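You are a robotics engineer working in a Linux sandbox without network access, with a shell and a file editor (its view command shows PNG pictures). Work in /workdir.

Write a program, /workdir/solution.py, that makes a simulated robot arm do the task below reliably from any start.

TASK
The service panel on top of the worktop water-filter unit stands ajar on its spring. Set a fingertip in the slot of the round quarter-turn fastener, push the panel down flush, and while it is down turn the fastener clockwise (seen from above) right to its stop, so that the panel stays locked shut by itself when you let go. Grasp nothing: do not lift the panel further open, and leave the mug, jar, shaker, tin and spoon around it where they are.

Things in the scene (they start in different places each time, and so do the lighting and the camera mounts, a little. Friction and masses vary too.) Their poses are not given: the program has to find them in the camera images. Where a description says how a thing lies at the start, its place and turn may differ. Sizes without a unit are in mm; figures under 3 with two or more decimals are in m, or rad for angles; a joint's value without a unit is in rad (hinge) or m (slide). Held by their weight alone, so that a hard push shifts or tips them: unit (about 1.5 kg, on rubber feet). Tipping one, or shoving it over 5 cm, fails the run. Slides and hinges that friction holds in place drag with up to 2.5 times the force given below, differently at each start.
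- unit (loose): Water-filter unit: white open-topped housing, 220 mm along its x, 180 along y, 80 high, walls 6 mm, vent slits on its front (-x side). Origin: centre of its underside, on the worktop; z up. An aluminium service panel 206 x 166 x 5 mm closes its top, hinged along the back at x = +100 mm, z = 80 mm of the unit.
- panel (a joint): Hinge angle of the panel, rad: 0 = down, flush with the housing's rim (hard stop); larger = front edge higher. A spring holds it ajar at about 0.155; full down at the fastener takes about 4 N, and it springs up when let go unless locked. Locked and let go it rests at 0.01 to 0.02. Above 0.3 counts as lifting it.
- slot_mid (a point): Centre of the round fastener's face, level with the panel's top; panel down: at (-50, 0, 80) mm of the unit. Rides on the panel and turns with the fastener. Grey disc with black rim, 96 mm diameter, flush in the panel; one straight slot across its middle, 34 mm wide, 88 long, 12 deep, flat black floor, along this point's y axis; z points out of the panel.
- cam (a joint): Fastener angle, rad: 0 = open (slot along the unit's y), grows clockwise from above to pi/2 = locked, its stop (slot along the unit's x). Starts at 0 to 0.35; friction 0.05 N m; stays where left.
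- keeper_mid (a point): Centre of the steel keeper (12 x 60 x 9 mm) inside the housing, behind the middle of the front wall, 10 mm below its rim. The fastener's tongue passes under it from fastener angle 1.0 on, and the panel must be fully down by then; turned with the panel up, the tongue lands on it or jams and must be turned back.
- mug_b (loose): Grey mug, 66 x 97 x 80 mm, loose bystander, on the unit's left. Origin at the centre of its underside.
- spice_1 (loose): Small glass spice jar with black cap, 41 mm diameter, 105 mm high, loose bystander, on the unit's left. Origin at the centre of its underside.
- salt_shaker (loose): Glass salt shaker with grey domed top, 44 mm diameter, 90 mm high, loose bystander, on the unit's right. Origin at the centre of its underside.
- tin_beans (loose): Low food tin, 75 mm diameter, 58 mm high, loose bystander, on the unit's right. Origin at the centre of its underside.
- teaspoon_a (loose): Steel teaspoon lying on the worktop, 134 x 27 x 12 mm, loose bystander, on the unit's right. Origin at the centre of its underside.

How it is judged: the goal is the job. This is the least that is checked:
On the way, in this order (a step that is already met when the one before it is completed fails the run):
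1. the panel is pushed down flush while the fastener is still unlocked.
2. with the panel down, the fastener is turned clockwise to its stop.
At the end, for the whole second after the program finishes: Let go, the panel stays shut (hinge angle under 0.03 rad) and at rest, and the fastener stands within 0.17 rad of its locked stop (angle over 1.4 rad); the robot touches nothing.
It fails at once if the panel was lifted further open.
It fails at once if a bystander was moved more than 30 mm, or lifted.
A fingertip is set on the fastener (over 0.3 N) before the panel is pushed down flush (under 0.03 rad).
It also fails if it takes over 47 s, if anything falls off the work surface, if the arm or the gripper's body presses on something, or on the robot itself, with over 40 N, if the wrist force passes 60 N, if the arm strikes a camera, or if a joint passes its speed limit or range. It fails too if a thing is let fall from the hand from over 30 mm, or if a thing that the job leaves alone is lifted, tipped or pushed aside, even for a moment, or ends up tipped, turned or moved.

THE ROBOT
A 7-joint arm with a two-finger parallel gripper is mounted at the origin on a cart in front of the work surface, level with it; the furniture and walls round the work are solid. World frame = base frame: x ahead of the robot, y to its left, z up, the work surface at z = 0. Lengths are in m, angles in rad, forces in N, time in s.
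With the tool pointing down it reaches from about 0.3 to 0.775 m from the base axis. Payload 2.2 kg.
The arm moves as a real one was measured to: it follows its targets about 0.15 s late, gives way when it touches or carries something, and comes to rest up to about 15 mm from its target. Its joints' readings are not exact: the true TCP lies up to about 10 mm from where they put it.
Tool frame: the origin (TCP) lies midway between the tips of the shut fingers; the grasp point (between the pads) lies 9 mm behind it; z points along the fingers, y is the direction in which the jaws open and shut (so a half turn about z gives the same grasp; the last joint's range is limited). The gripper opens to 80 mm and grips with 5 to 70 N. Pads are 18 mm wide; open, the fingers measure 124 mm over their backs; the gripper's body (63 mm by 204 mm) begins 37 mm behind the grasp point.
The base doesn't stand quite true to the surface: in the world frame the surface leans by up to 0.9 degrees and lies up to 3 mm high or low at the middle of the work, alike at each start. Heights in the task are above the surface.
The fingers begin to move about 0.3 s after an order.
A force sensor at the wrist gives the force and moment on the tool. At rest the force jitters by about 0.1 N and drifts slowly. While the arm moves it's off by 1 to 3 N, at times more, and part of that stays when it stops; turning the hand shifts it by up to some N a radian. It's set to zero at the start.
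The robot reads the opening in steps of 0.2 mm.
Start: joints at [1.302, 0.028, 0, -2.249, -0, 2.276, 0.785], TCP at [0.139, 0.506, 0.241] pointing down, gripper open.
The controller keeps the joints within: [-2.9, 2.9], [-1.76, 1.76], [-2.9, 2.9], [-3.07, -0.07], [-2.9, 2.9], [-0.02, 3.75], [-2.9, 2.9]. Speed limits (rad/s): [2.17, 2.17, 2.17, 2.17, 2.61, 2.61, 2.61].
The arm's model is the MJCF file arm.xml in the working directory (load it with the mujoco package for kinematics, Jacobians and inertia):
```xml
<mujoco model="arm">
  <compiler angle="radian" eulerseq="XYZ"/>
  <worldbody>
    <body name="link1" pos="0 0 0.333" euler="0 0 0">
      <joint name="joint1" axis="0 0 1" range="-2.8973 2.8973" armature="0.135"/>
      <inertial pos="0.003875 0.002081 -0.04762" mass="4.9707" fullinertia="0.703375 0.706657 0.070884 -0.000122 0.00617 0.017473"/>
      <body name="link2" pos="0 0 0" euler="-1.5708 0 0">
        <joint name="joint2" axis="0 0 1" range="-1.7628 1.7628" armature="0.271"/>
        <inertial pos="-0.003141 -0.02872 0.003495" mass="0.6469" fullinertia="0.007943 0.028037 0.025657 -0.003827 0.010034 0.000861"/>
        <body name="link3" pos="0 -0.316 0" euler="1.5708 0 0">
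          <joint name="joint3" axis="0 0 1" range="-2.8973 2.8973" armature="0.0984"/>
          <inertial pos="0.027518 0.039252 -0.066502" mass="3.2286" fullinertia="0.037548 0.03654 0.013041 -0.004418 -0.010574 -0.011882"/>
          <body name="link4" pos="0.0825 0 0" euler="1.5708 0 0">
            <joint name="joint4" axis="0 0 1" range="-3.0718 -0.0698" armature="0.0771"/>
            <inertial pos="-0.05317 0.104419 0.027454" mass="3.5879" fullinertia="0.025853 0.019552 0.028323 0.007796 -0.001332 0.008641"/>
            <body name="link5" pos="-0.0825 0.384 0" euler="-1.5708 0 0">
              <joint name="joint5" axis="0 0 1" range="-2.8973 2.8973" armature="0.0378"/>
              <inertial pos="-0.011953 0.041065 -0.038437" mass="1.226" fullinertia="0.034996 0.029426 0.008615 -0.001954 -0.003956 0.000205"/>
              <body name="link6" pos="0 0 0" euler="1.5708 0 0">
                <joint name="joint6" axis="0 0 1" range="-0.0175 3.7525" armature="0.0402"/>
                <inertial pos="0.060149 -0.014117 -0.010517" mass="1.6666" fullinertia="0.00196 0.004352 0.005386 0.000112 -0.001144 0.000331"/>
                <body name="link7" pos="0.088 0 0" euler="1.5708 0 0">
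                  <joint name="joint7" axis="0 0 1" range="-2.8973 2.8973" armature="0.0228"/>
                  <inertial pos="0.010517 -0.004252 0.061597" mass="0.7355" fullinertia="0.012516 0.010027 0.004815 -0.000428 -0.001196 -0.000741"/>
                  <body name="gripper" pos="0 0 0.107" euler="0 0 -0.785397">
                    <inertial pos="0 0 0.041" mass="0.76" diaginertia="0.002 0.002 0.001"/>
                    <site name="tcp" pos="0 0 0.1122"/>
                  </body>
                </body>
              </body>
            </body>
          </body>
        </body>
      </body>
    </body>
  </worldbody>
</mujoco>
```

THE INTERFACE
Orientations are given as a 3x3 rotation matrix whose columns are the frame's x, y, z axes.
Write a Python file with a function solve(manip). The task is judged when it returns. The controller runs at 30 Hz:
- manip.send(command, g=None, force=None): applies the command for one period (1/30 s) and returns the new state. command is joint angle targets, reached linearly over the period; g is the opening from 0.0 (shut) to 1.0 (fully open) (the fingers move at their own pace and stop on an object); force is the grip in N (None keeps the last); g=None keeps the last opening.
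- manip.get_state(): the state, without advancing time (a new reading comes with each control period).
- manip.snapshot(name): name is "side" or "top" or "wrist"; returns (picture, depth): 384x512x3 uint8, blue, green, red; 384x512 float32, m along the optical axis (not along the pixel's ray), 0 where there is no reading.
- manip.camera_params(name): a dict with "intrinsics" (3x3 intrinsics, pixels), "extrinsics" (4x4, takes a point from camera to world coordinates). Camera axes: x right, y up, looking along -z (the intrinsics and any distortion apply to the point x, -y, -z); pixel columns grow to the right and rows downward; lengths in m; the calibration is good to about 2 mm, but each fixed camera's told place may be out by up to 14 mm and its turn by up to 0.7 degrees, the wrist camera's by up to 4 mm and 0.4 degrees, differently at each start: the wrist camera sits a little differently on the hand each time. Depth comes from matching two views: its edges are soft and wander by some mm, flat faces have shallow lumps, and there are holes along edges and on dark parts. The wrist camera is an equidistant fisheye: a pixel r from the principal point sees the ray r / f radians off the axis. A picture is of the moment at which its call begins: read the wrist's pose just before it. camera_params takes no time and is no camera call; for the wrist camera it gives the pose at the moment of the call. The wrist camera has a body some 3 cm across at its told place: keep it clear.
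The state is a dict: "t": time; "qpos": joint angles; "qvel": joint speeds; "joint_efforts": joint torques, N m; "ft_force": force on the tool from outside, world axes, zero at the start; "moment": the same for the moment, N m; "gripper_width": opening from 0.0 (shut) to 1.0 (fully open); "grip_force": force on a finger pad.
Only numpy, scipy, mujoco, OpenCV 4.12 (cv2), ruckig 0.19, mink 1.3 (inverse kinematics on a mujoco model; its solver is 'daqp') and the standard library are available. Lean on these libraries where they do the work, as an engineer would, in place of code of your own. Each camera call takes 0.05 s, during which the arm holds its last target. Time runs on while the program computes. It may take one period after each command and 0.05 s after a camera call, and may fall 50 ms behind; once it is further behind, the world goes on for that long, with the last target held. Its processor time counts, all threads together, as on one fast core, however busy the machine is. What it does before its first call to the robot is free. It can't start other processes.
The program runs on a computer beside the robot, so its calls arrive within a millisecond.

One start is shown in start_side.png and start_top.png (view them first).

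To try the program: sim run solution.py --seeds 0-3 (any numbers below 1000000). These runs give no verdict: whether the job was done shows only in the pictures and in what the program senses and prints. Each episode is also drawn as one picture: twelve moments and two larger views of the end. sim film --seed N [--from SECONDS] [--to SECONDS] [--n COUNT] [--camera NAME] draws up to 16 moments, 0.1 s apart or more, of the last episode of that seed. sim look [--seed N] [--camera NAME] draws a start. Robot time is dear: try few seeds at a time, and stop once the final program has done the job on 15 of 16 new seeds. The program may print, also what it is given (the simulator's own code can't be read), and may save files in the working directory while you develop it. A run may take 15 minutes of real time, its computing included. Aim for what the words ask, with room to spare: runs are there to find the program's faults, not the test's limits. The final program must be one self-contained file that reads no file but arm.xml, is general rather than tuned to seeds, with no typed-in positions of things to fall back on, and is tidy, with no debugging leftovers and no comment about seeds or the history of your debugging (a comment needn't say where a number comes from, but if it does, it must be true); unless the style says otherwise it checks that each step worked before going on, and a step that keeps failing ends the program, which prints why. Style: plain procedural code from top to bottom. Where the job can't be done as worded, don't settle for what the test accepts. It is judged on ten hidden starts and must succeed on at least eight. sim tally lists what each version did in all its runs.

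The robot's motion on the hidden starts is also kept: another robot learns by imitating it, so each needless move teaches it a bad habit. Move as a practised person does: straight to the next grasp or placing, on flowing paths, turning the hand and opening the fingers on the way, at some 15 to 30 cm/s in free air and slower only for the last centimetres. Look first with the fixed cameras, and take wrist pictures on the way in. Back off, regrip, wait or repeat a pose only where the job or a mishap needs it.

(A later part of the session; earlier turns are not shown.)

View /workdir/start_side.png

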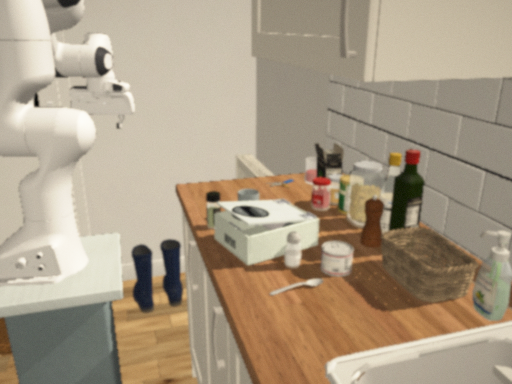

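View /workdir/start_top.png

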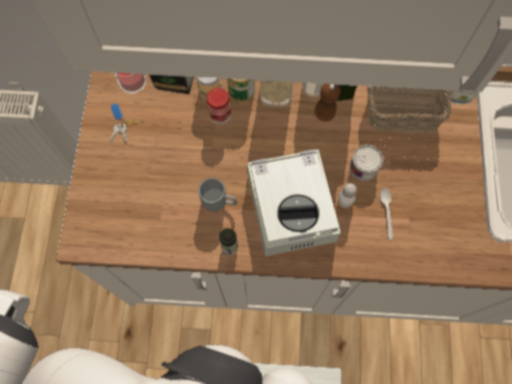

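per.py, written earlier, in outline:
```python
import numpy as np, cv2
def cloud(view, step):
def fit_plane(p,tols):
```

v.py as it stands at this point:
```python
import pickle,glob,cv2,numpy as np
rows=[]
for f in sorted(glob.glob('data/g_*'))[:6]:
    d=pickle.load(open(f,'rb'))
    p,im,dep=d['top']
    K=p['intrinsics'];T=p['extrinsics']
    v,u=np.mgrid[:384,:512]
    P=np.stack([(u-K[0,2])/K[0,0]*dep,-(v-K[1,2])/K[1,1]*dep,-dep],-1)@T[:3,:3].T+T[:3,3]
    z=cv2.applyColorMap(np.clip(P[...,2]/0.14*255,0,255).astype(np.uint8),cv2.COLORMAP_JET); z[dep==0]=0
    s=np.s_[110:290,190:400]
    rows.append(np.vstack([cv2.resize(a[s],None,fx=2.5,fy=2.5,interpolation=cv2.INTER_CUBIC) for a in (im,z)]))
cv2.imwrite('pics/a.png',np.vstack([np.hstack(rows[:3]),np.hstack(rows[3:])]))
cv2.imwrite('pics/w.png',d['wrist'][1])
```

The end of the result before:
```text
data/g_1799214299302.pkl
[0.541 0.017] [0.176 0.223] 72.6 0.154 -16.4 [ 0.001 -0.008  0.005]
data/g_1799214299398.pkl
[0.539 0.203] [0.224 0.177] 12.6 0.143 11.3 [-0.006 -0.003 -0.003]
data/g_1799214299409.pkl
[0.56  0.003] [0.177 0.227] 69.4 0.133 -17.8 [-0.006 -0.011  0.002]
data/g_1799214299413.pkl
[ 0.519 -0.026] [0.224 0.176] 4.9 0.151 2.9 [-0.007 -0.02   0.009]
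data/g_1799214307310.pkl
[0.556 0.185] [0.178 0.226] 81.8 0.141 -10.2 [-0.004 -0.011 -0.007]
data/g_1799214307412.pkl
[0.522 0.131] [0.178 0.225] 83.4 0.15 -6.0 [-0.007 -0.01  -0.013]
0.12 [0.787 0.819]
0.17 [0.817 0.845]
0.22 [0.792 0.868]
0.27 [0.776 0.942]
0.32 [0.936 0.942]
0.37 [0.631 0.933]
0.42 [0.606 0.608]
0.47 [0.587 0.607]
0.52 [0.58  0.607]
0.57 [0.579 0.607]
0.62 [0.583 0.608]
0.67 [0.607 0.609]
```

```bash
cd /workdir; cat > v2.py <<'E'
from per import *
import pickle,glob
im=np.zeros((700,1300,3),np.uint8)
for f in sorted(glob.glob('data/g_*'))[:3]:
  d=pickle.load(open(f,'rb'))
  for n,c in (('top',(0,255,255)),('side',(255,255,0))):
    p=cloud(d[n]+(False,),1)
    p=p[(abs(p[:,1])<0.69)&(p[:,0]>0.2)&(p[:,0]<1.1)&(p[:,2]>-0.1)&(p[:,2]<1.1)]
    im[(650-p[:,2]*500).astype(int).clip(0,699),(p[:,0]*500).astype(int)]=c
    q=p[p[:,2]>0.3]
    im[(650-q[:,0]*500).astype(int).clip(0,699),(950-q[:,1]*500).astype(int)]=c
for k in range(12):
    cv2.putText(im,'%.1f'%(k/10),(560,650-50*k),0,.4,(255,255,255)); cv2.putText(im,'%.1f'%(k/10),(50*k,690),0,.4,(255,255,255))
for k in range(-6,7): cv2.putText(im,'%.1f'%(k/10),(950-50*k,690),0,.4,(255,255,255))
cv2.imwrite('pics/a.png',im)
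E
python3 v2.py
```

View /workdir/pics/a.png

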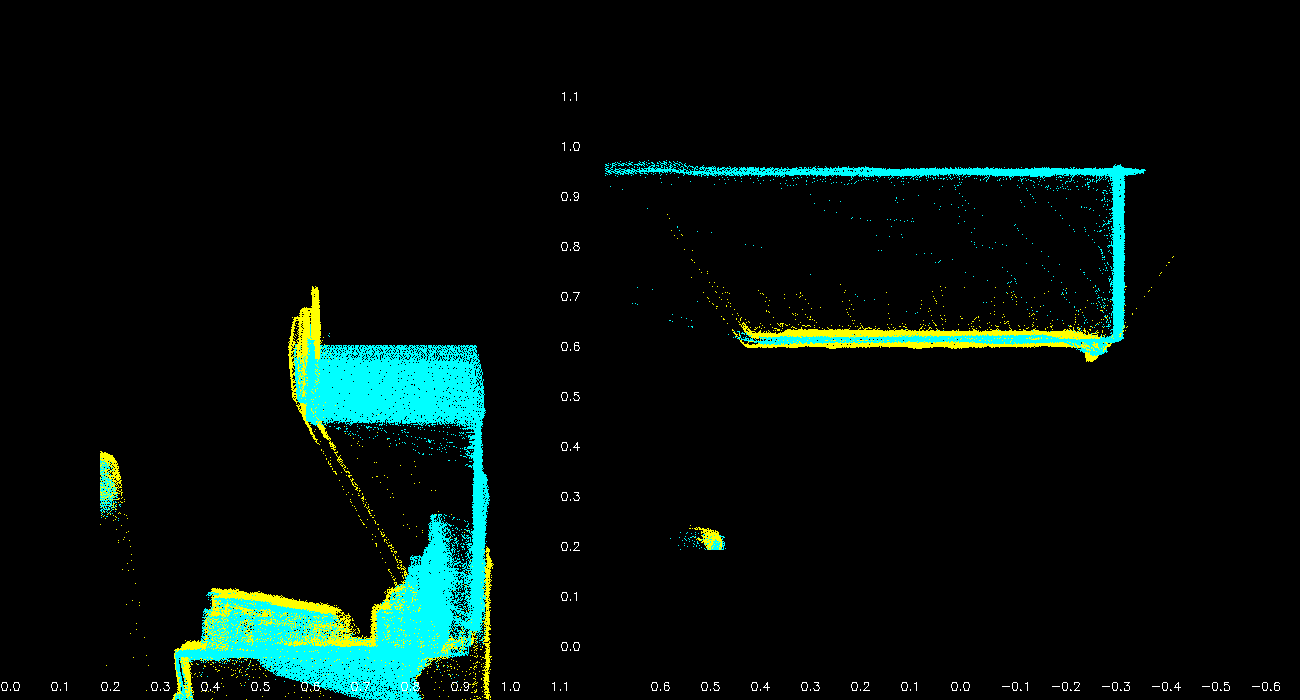

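```bash
cd /workdir; cat > exp1.py <<'E'
import numpy as np, cv2, mujoco, mink, pickle, time
from ruckig import Ruckig, InputParameter, OutputParameter, Result, Synchronization
from scipy.spatial.transform import Rotation as Rot
E
sed -n '2,/^if __name__/p' per.py | sed '$d' | sed 's/^        print(np.round(c,3).*/        return np.array(c),np.arctan2(-pl[1],-pl[0])/' >> exp1.py
cat >> exp1.py <<'E'
model=mujoco.MjModel.from_xml_path('arm.xml'); conf=mink.Configuration(model); data=mujoco.MjData(model)
task=mink.FrameTask('tcp','site',1.0,1.0); post=mink.PostureTask(model,cost=[0,0,0.05,0,0,0,0]); post.set_target(np.zeros(7))
def fk(q):
    data.qpos[:]=q; mujoco.mj_kinematics(model,data); return data.site_xpos[0].copy(),data.site_xmat[0].reshape(3,3).copy()
def ik(x):
    R=Rot.from_euler('z',x[3]).as_matrix()@np.diag([1,-1,-1.])
    task.set_target(mink.SE3.from_rotation_and_translation(mink.SO3.from_matrix(R),np.array(x[:3])))
    for _ in range(2): conf.integrate_inplace(mink.solve_ik(conf,[task,post],1,'daqp',1e-6),1)
    return conf.q.copy()
def solve(m):
    s=m.get_state(); log=[];pics=[]
    top=(m.camera_params('top'),)+tuple(m.snapshot('top'))+(False,)
    c,yaw=find_unit(top); c=c-0.048*np.array([np.cos(yaw),np.sin(yaw)])
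    s=m.get_state();print(s['t'])
    conf.update(s['qpos']); p,R=fk(s['qpos']); x=np.r_[p,np.arctan2(R[1,0],R[0,0])]
    def go(x,tg,v,hold):
        o=Ruckig(4,1/30); i=InputParameter(4); out=OutputParameter(4)
        i.current_position=x;i.target_position=tg;i.max_velocity=[v,v,v,1.5];i.max_acceleration=[.6,.6,.6,3];i.max_jerk=[3,3,3,15]
        while True:
            r=o.update(i,out); out.pass_to_input(i); q=ik(out.new_position); s=m.send(q,g=0.4); log.append((out.new_position,q,s))
            if r!=Result.Working: break
        for _ in range(hold): s=m.send(q); log.append((tg,q,s))
        pics.append((m.get_state(),(m.camera_params('wrist'),)+tuple(m.snapshot('wrist'))+(True,)))
        return tg
    x=go(x,np.r_[c,0.21,yaw-0.17],0.25,20)
    x=go(x,np.r_[c,0.17,yaw-0.17],0.1,15)
    x=go(x,np.r_[c,0.135,yaw-0.17],0.1,15)
    pickle.dump((top,log,pics),open('data/e_%d.pkl'%(1000*c[1]),'wb'))
E
sim run exp1.py --seeds 0-1; ls data pics
```

```text
seed 0: ran (7.27 s)
  peaks (forces smoothed over 0.04 s; joint_speed as a share of its limit): {'wrist_N': 1.69, 'joint_speed': 0.34}
  printed:
    0.05
seed 1: ran (6.7 s)
  peaks (forces smoothed over 0.04 s; joint_speed as a share of its limit): {'wrist_N': 1.71, 'joint_speed': 0.32}
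  printed:
    0.05
seed 0 drawn, picture: /workdir/pics/film_8_0.png
seed 1 drawn, picture: /workdir/pics/film_8_1.png
2 run
data:
e_17.pkl
e_194.pkl
g_1799214299302.pkl
g_1799214299398.pkl
g_1799214299409.pkl
g_1799214299413.pkl
g_1799214307310.pkl
g_1799214307412.pkl

pics:
a.png
film_8_0.png
film_8_1.png
w.png
```

```bash
cd /workdir; cat > v3.py <<'E'
from exp1 import *
import glob
rows=[]
np.set_printoptions(precision=1,suppress=True,linewidth=200)
for f in sorted(glob.glob('data/e_*')):
    top,log,pics=pickle.load(open(f,'rb'))
    rows.append(np.hstack([p[1][1] for p in pics]))
    rows.append(np.hstack([cv2.applyColorMap(np.clip(p[1][2]/0.35*255,0,255).astype(np.uint8),cv2.COLORMAP_JET) for p in pics]))
    for x,q,s in log[::6]:
        print('%.2f'%s['t'],np.array(x)*1000,(fk(s['qpos'])[0]-x[:3])*1000,(s['qpos']-q)*1000,s['ft_force'],s['moment']*100)
cv2.imwrite('pics/a.png',np.vstack(rows))
E
python3 v3.py
```

View /workdir/pics/a.png

View /workdir/pics/film_8_0.png

```text
0.08 [ 139.4  506.   239.2 1301.9] [-0.  0.  0.] [-0.1  1.7  0.1  3.1  0.  -5.  -0. ] [-0.  -0.1  0.1] [ 0.1 -1.1  0. ]
0.28 [ 145.7  499.7  237.2 1270.3] [-6.4  6.2  1.2] [ 14.8  12.1   0.1  20.2   0.  -13.2 -16.7] [ 0.  -0.4  0. ] [ 2.1  0.9 -0.6]
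0.48 [ 172.6  471.7  234.8 1138.5] [-23.5  26.7  -1.3] [ 62.2  59.2  -2.2  74.1   0.  -31.4 -73.7] [-1.1  0.9  0.6] [12.6 14.4  1.6]
0.68 [208.7 424.8 232.4 967.9] [-22.4  42.3  -6.2] [ 88.3 110.3 -11.1 123.6  -0.  -51.1 -95.4] [-2.6  1.9  0.2] [15.2 -0.5 -0.4]
0.88 [244.9 374.8 230.  796.9] [-18.9  41.7  -5. ] [ 96.9 104.6 -15.7 114.6   0.  -54.2 -94.3] [-0.8 -1.  -1.1] [ 5.6 -5.9 -1.4]
1.08 [281.2 324.8 227.6 625.9] [-20.9  38.6  -2.9] [108.3  76.4 -17.   83.4   0.  -47.5 -84.5] [0.1 1.9 0.8] [ 3.5 -4.4  0. ]
1.28 [317.5 274.8 225.2 454.9] [-22.2  36.8  -2.2] [115.5  50.6 -18.   54.8  -0.  -40.2 -77.8] [-1.2  0.   0.4] [ 3.4 -6.  -0.7]
1.48 [353.7 224.8 222.8 283.9] [-23.   35.7  -1.7] [118.1  24.6 -18.5  28.2  -0.  -35.2 -75.5] [1.6 0.3 0.9] [ 0.9 -6.8  0.3]
1.68 [390.  174.8 220.4 112.9] [-24.8  34.4   0. ] [116.   -7.4 -18.8  -1.    0.  -31.4 -77.8] [ 0.8 -0.9 -0.6] [  0.8 -10.3  -0.9]
1.88 [426.2 124.8 218.1 -58.1] [-30.7  31.7   2.3] [109.3 -54.1 -18.9 -47.8   0.  -17.6 -84.7] [ 1.6 -1.5 -0.7] [-5.6 -4.2 -0.3]
2.08 [ 462.5   75.1  215.7 -229.1] [-33.9  31.5   4.4] [100.7 -84.1 -18.9 -81.    0.   -4.8 -94.2] [ 0.6 -1.3 -0.1] [-3.2 -4.5 -1.9]
2.28 [ 496.4   35.6  213.3 -391.9] [-32.4  22.8   4.8] [  72.   -91.9  -18.9  -96.7    0.     6.6 -115.6] [ 2.5 -0.3  0.8] [-9.2 -6.  -1.9]
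2.48 [ 512.9   19.2  210.9 -473.7] [-16.4   4.9   3.1] [ 30.  -51.2 -18.9 -57.2  -0.   11.8 -89.4] [ 1.  -3.1 -0.2] [-18.3 -10.7  -1.5]
2.68 [ 514.1   17.9  210.  -480. ] [-2.7 -2.6 -2.8] [ 13.9  -2.9 -18.6 -12.5   0.   10.5 -42.1] [ 1.4 -2.3 -0.8] [-13.7 -11.2  -2.6]
2.88 [ 514.1   17.9  210.  -480. ] [-1.3 -0.4 -3.9] [ 13.9   3.3 -14.4  -7.4   0.   10.5 -26.2] [ 1.  -2.2 -0. ] [-5.1 -6.3 -1.4]
3.08 [ 514.1   17.9  210.  -480. ] [-1.2 -0.3 -3.7] [ 13.9   3.4 -14.3  -7.    0.   10.5 -24.6] [ 1.1 -2.  -0.1] [-7.9 -4.9 -1.7]
3.28 [ 514.1   17.9  210.  -480. ] [-1.2 -0.3 -3.7] [ 13.9   3.4 -14.3  -7.1   0.   10.5 -24.4] [ 1.  -2.1 -0.1] [-9.2 -6.4 -2.2]
3.53 [ 514.1   17.9  207.7 -480. ] [-1.2 -0.3 -1.4] [ 13.9  -0.7 -14.3  -5.3   0.    4.7 -24.4] [ 1.1 -2.  -0.1] [-6.4 -6.3 -1.8]
3.73 [ 514.1   17.9  191.6 -480. ] [-1.6 -0.3 13. ] [ 13.9 -26.7 -14.3   6.    0.  -35.8 -24.3] [ 1.1 -2.1  0.7] [-7.3 -9.2 -0.7]
3.93 [ 514.1   17.9  173.9 -480. ] [-3.4 -0.5 14.4] [ 13.9 -29.  -14.3  11.6   0.  -59.9 -24.2] [ 0.3 -1.4 -0.6] [-8.1 -7.9 -2. ]
4.13 [ 514.1   17.9  170.  -480. ] [-2.5 -0.5 -1. ] [ 13.9   4.5 -14.3   9.5   0.  -28.4 -24.2] [ 1.3 -3.7 -0.9] [ -8.1 -11.6  -1.6]
4.33 [ 514.1   17.9  170.  -480. ] [-1.7 -0.5 -3.8] [ 13.9  11.5 -14.3   9.5   0.  -19.4 -24.1] [ 0.9 -2.  -0.1] [-7.  -8.8 -0.9]
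4.53 [ 514.1   17.9  170.  -480. ] [-1.6 -0.5 -3.8] [ 13.9  11.5 -14.3   9.5   0.  -18.7 -24.1] [ 1.1 -1.9 -0.3] [ -5.8 -10.5  -2.3]
4.78 [ 514.1   17.9  169.5 -480. ] [-1.6 -0.5 -3.3] [ 13.9  10.5 -14.3   9.7   0.  -20.  -24.1] [ 1.  -2.  -0.3] [-5.7 -9.3 -1. ]
4.98 [ 514.1   17.9  158.2 -480. ] [-1.6 -0.5  7.9] [ 13.9 -12.6 -14.3  14.3  -0.  -47.6 -24.1] [ 1.3 -2.   0.2] [-7.9 -8.7 -2.3]
5.18 [ 514.1   17.9  140.3 -480. ] [-2.9 -0.6 15.6] [ 13.9 -33.3 -14.3  10.6   0.  -64.7 -24. ] [ 0.8 -3.7 -0. ] [-6.6 -8.1 -1.4]
5.38 [ 514.1   17.9  135.  -480. ] [-3.3 -0.7  0.9] [ 13.9  -2.4 -14.3   6.3   0.  -31.3 -24.1] [ 0.9 -1.6 -0.7] [ -7.3 -10.8  -0.8]
5.58 [ 514.1   17.9  135.  -480. ] [-2.5 -0.7 -4. ] [ 13.8   9.5 -14.3   6.4   0.  -17.4 -24. ] [ 1.2 -2.   0.1] [ -7.2 -12.5  -0.7]
5.78 [ 514.1   17.9  135.  -480. ] [-2.3 -0.7 -3.9] [ 13.9   9.4 -14.3   6.3   0.  -16.3 -24. ] [ 1.  -2.1 -0.1] [-6.6 -8.9 -2.1]
0.08 [ 139.4  506.   239.2 1301.9] [-0.  0.  0.] [-0.1  1.7  0.1  3.1  0.  -5.  -0.1] [-0.   0.1 -0. ] [-0.6 -1.2  0.3]
0.28 [ 145.7  499.7  236.7 1270.3] [-6.4  6.2  1.7] [ 14.8  11.4   0.1  20.7   0.  -14.4 -16.7] [0.1 0.2 0.3] [ 2.2  0.3 -0.8]
0.48 [ 173.7  472.   233.6 1140.5] [-24.7  26.1  -0.6] [ 64.1  55.8  -2.2  72.3   0.  -34.1 -69.9] [-1.2  2.3  0.9] [11.8 13.6  2.6]
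0.68 [220.6 430.5 230.5 976.6] [-31.9  37.1  -5.2] [101.6  82.3 -11.6  93.9   0.  -48.1 -76.9] [-1.2  1.7 -1.9] [12.4  2.9  1.3]
0.88 [270.6 388.2 227.4 812.4] [-29.5  33.5  -3.1] [106.9  57.4 -17.8  67.9   0.  -47.  -79.1] [-1.1 -0.1  0.2] [ 5.2 -4.4  2.2]
1.08 [320.6 345.9 224.3 648.3] [-31.2  30.5  -1.2] [110.7  25.5 -19.1  34.   -0.  -39.3 -77. ] [-2.6  0.4  0.9] [ 2.6 -2.8  0.3]
1.28 [370.6 303.6 221.2 484.2] [-33.1  28.7   0.1] [110.5  -4.1 -19.7   2.    0.  -30.8 -78.1] [0.  1.1 0.4] [ 4.5 -5.7  0.5]
1.48 [420.6 261.3 218.1 320.1] [-38.   24.3   2.6] [105.  -47.5 -20.  -46.3   0.  -14.2 -83.9] [-0.3  0.8  0.8] [-0.6 -0.3  0.3]
1.68 [465.2 221.  215.  157.2] [-36.5  21.4   4.2] [ 90.9 -66.2 -20.  -69.5   0.   -1.1 -97.5] [-1.7  0.3  0.2] [-0.5 -1.8  0.7]
1.88 [488.5 197.7 211.9  44.9] [-18.6   7.4   2.9] [ 47.2 -42.  -20.  -45.4  -0.    0.9 -96.6] [-1.2  0.6  2. ] [-9.6 -9.9  0.9]
2.08 [492.2 194.  210.   26.5] [-3.7 -4.5 -1.1] [ 14.8  -8.6 -19.9 -13.2   0.   -2.  -52.5] [ 0.2 -0.  -0.1] [-7.3 -7.7 -1.7]
2.28 [492.2 194.  210.   26.5] [-2.8 -1.7 -2.8] [ 13.3  -0.2 -14.2  -6.6   0.   -2.  -28. ] [-0.8  0.5  0.4] [ 3.9 -1.3  0.3]
2.48 [492.2 194.  210.   26.5] [-2.8 -1.1 -2.6] [ 13.3  -0.2 -13.1  -6.1   0.   -2.  -24.4] [-1.2  0.3 -0.2] [ 1.  -1.9 -1.1]
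2.68 [492.2 194.  210.   26.5] [-2.8 -1.2 -2.6] [ 13.3  -0.2 -13.1  -6.   -0.   -2.  -24. ] [-1.2  0.2 -0. ] [-0.3 -2.4  0.3]
2.93 [492.2 194.  208.8  26.5] [-2.8 -1.1 -1.4] [ 13.3  -2.2 -13.1  -5.1   0.   -4.9 -24. ] [-1.3  0.2 -0. ] [-0.3 -1.9  1.3]
3.13 [492.2 194.  194.9  26.5] [-3.  -1.3 11.4] [ 13.3 -24.4 -13.1   4.7  -0.  -39.  -23.9] [-1.6  0.2  1. ] [ 0.8 -4.7  0.8]
3.33 [492.2 194.  176.1  26.5] [-3.1 -1.3 15.8] [ 13.3 -30.4 -13.1  12.6   0.  -61.8 -23.9] [-1.9  0.1 -0.4] [ 1.5 -3.3 -1.2]
3.53 [492.2 194.  170.   26.5] [-2.3 -1.1  0.7] [ 13.3   1.1 -13.1  10.3   0.  -32.1 -23.9] [-2.8  0.2 -0.9] [ 2.6 -4.7  0.4]
3.73 [492.2 194.  170.   26.5] [-1.3 -0.7 -3.9] [ 13.3  11.9 -13.1  10.3   0.  -19.5 -23.8] [-1.   0.3 -0.1] [ 3.3 -5.5 -0.1]
3.93 [492.2 194.  170.   26.5] [-1.1 -0.7 -3.8] [ 13.3  11.9 -13.1  10.3   0.  -18.6 -23.8] [-1.3  0.3 -0.2] [ 1.5 -3.9 -0.4]
4.18 [492.2 194.  169.9  26.5] [-1.1 -0.7 -3.7] [ 13.3  11.6 -13.1  10.3   0.  -19.  -23.8] [-1.2  0.2 -0.1] [ 1.9 -4.6  0.9]
4.38 [492.2 194.  161.2  26.5] [-1.1 -0.7  5. ] [ 13.3  -5.6 -13.1  13.9   0.  -39.7 -23.8] [-1.2  0.3 -0.1] [ 0.1 -4.   0.9]
4.58 [492.2 194.  142.7  26.5] [-2.2 -1.1 16.1] [ 13.3 -31.8 -13.2  12.6   0.  -64.7 -23.7] [-0.7 -0.5  1.6] [ 2.  -3.7  0.5]
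4.78 [492.2 194.  135.1  26.5] [-2.9 -1.5  3.3] [ 13.3  -7.4 -13.2   6.6   0.  -36.2 -23.7] [-1.1 -0.5 -0.5] [ 1.3 -4.3 -0.1]
4.98 [492.2 194.  135.   26.5] [-2.3 -1.3 -4.1] [ 13.3   9.7 -13.1   6.6   0.  -17.7 -23.7] [-1.6 -0.4  0.7] [ 0.3 -2.5  0.4]
5.18 [492.2 194.  135.   26.5] [-1.9 -1.1 -3.9] [ 13.3   9.6 -13.1   6.8   0.  -16.  -23.7] [-1.2  0.1  0.4] [ 1.1 -4.2 -0.3]
```

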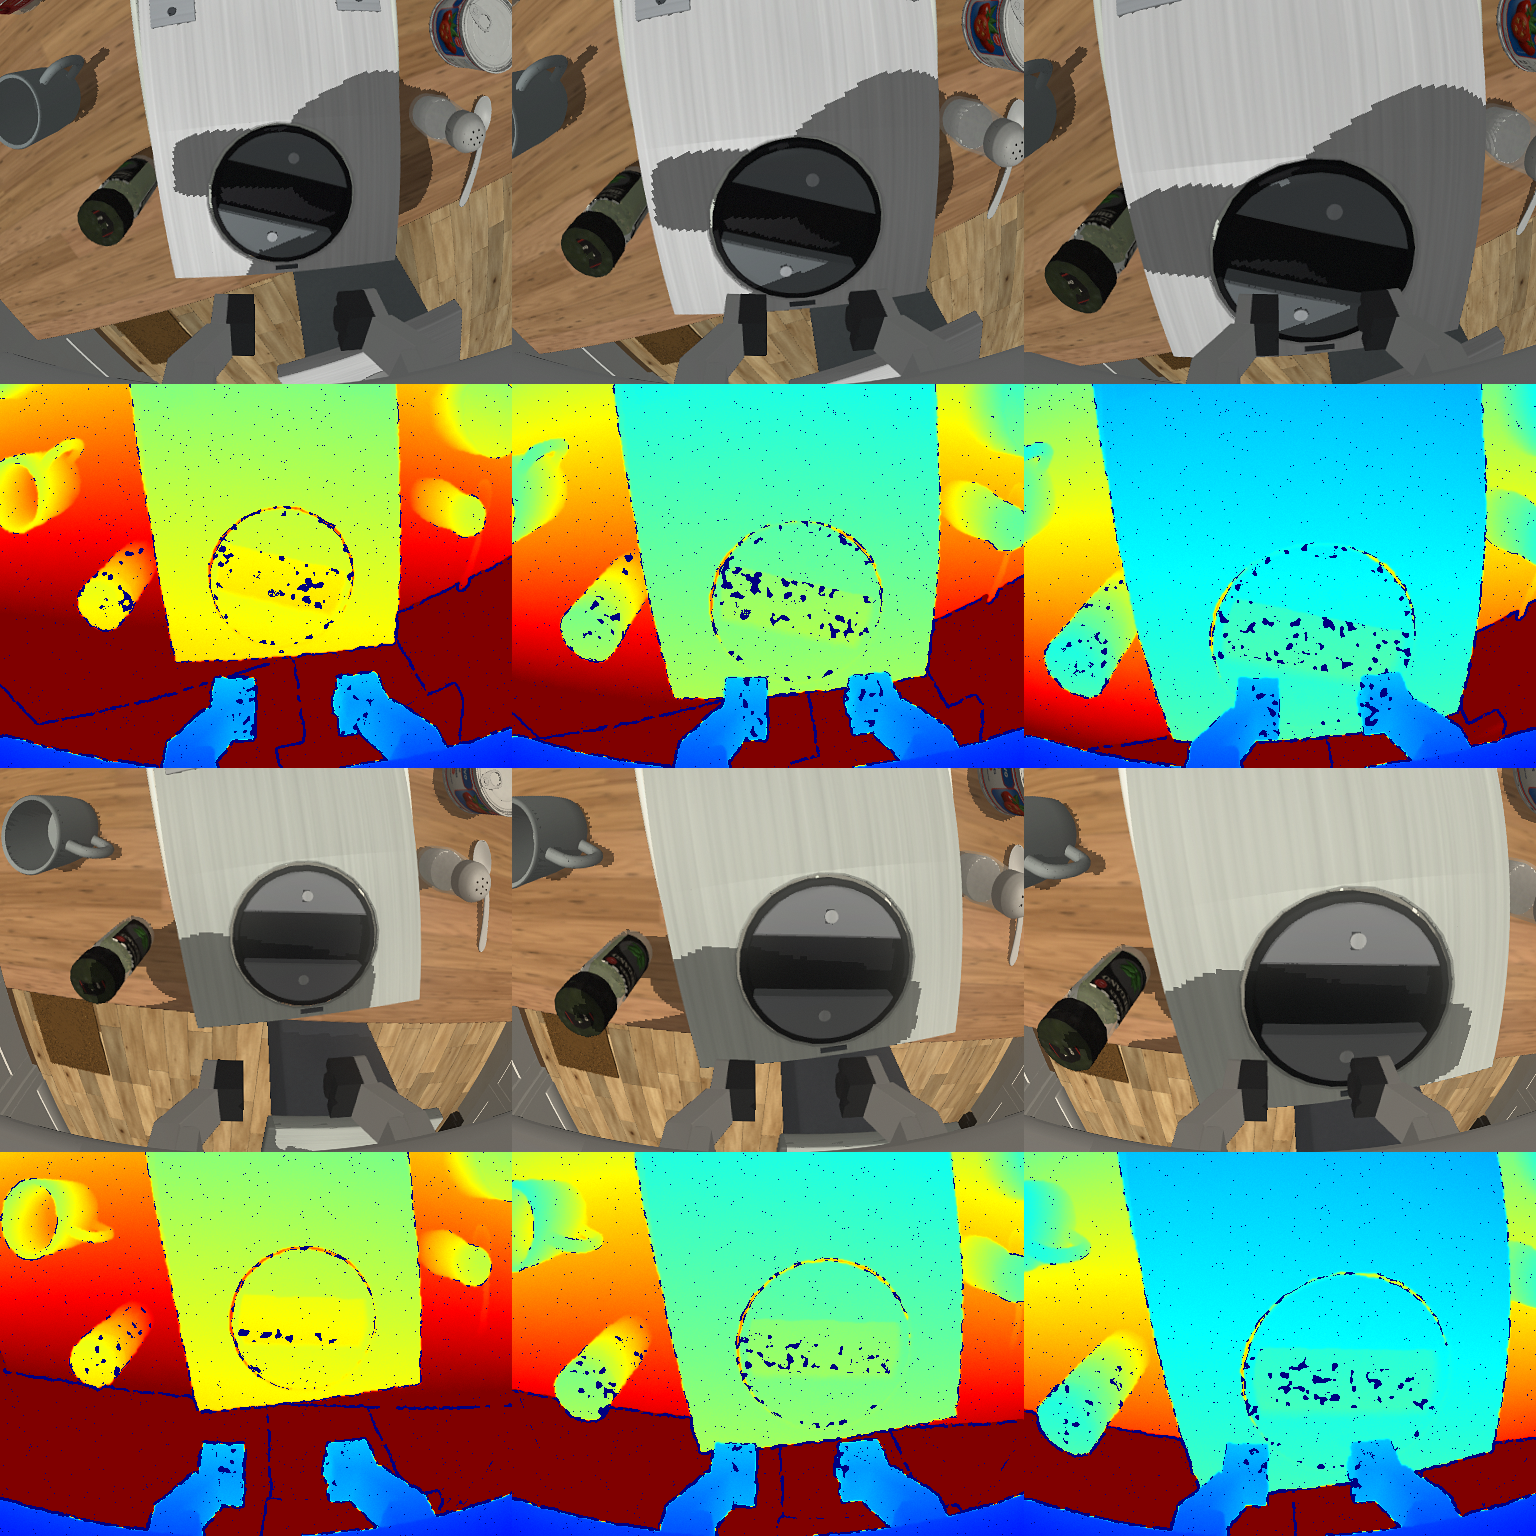

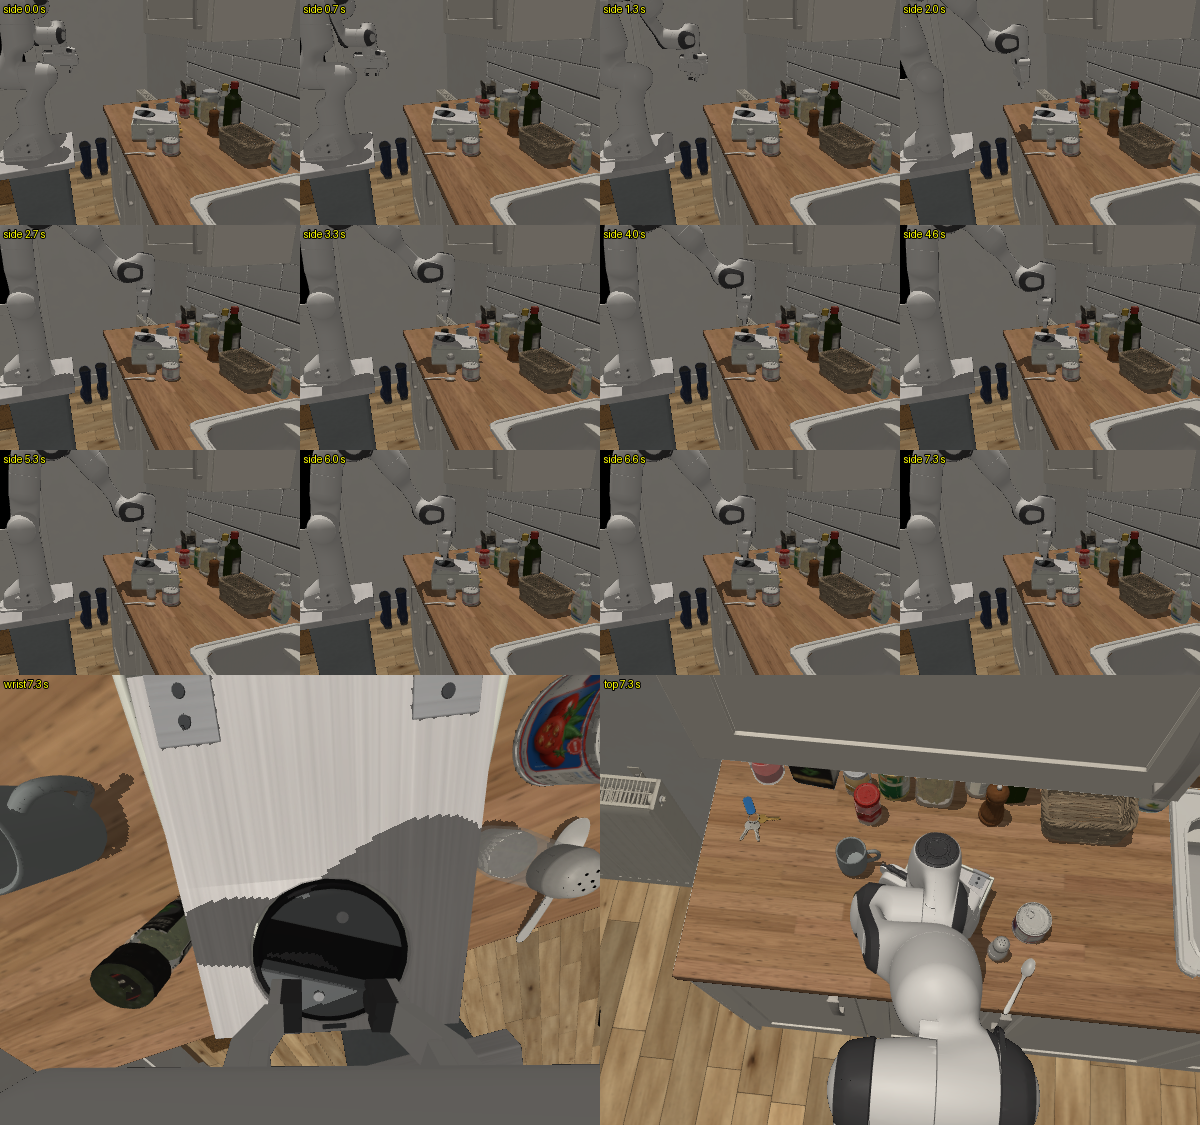

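```bash
cd /workdir; cat > v4.py <<'E'
from exp1 import *
import glob
np.set_printoptions(precision=4,suppress=True,linewidth=200)
def project(view,P):
    cam,_,_,fish=view;K,T=cam['intrinsics'],cam['extrinsics']
    c=(P-T[:3,3])@T[:3,:3]; x,y=c[...,0]/-c[...,2],c[...,1]/c[...,2]
    if fish:
        r=np.hypot(x,y)+1e-9;s=np.arctan(r)/r;x,y=x*s,y*s
    return (K[0,0]*x+K[0,2]).astype('f4'),(K[1,1]*y+K[1,2]).astype('f4')
rows=[]
for f in sorted(glob.glob('data/e_*')):
    top,log,pics=pickle.load(open(f,'rb'))
    c=np.array(log[-1][0][:2]); r1=[];r2=[]
    for s,v in [(None,top)]+pics:
        p=cloud(v,1); d=np.hypot(*(p[:,:2]-c).T)
        pl=fit_plane(p[(d>0.05)&(d<0.08)&(p[:,2]>0.06)&(p[:,2]<0.13)],(.01,.004,.002,.002))
        g=np.arange(-140,140)*0.0005; X,Y=np.meshgrid(c[0]-g,c[1]-g,indexing='ij')
        P=np.stack([X,Y,pl[0]*X+pl[1]*Y+pl[2]],-1)
        im=cv2.remap(v[1],*project(v,P),cv2.INTER_LINEAR); L=np.log(im.mean(2)+8)
        r1.append(np.clip((L-2.3)*80,0,255).astype('u1'))
        h=p[:,2]-p[:,:2]@pl[:2]-pl[2]; H=np.zeros((280,280),'u1'); ij=((c-p[:,:2])/0.0005+140).astype(int);ok=((ij>=0)&(ij<280)).all(1)
        H[ij[ok,0],ij[ok,1]]=np.clip(200+h[ok]*1e4,1,255); r2.append(cv2.dilate(H,np.ones((2,2))))
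        print(pl,pl[:2]@c+pl[2],np.hypot(*pl[:2]),np.arctan2(-pl[1],-pl[0]))
    rows+= [np.hstack(r1),np.hstack(r2)]
cv2.imwrite('pics/a.png',np.vstack(rows))
ims=[]
def fing(s,v):
    t,R=fk(s['qpos']); p=(cloud(v,1)-t)@R
    p=p[(abs(p[:,0])<0.03)&(abs(p[:,1])<0.075)&(p[:,2]<0.012)&(p[:,2]>-0.04)]
    im=np.zeros((220,820,3),'u1')
    for k in range(-7,8): cv2.line(im,(300+40*k,0),(300+40*k,220),(70,70,70) if k else (0,0,200))
    for k in range(-2,3): cv2.line(im,(720+40*k,0),(720+40*k,220),(70,70,70) if k else (0,0,200))
    for k in range(5): cv2.line(im,(0,160-40*k),(820,160-40*k),(70,70,70) if k else (0,0,200))
    im[(160+p[:,2]*4000).astype(int),(300+p[:,1]*4000).astype(int)]=255
    im[(160+p[:,2]*4000).astype(int),(720+p[:,0]*4000).astype(int).clip(0,819)]=(0,255,255)
    T=v[0]['extrinsics'];print((T[:3,3]-t)@R,s['gripper_width'])
    return im
for f in sorted(glob.glob('data/g_*')):
    d=pickle.load(open(f,'rb')); ims.append(fing(d['state'],d['wrist']+(True,)))
for f in sorted(glob.glob('data/e_*')):
    top,log,pics=pickle.load(open(f,'rb')); ims.append(fing(*pics[0]))
cv2.imwrite('pics/w.png',np.hstack([np.vstack(ims[:4]),np.vstack(ims[4:])]))
E
python3 v4.py
```

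View /workdir/pics/a.png

View /workdir/pics/w.png

```text
[-0.0871  0.0081  0.1448] 0.10022912273796275 0.0874289235684523 -0.09282866829188735
[-0.1267  0.0349  0.1706] 0.10613926063661679 0.131403942241132 -0.2688937692429067
[-0.1265  0.035   0.1703] 0.10593478628539704 0.13125997852503474 -0.27025179303884284
[-0.1271  0.036   0.1705] 0.10581373866271652 0.13211907415707855 -0.2762662002342657
[-0.1375 -0.023   0.1662] 0.0940542580226836 0.13944490094835374 0.165829207576882
[-0.1325 -0.0455  0.1799] 0.10590315545866984 0.14005280155294167 0.33092386494396553
[-0.1322 -0.0448  0.1794] 0.1056050620954652 0.13960486292368707 0.3264466637783137
[-0.1325 -0.044   0.1792] 0.10541916507675055 0.1396038849725567 0.3208816884835864
[ 0.0854 -0.0136 -0.0926] 0.9987577639751553
[ 0.0854 -0.0136 -0.0926] 0.9987577639751553
[ 0.0854 -0.0136 -0.0926] 0.9987577639751553
[ 0.0854 -0.0136 -0.0926] 0.9987577639751553
[ 0.0854 -0.0136 -0.0926] 0.9987577639751553
[ 0.0853 -0.0136 -0.0926] 0.9987577639751553
[ 0.0854 -0.0136 -0.0926] 0.39950310559006214
[ 0.0854 -0.0136 -0.0926] 0.39950310559006214
```

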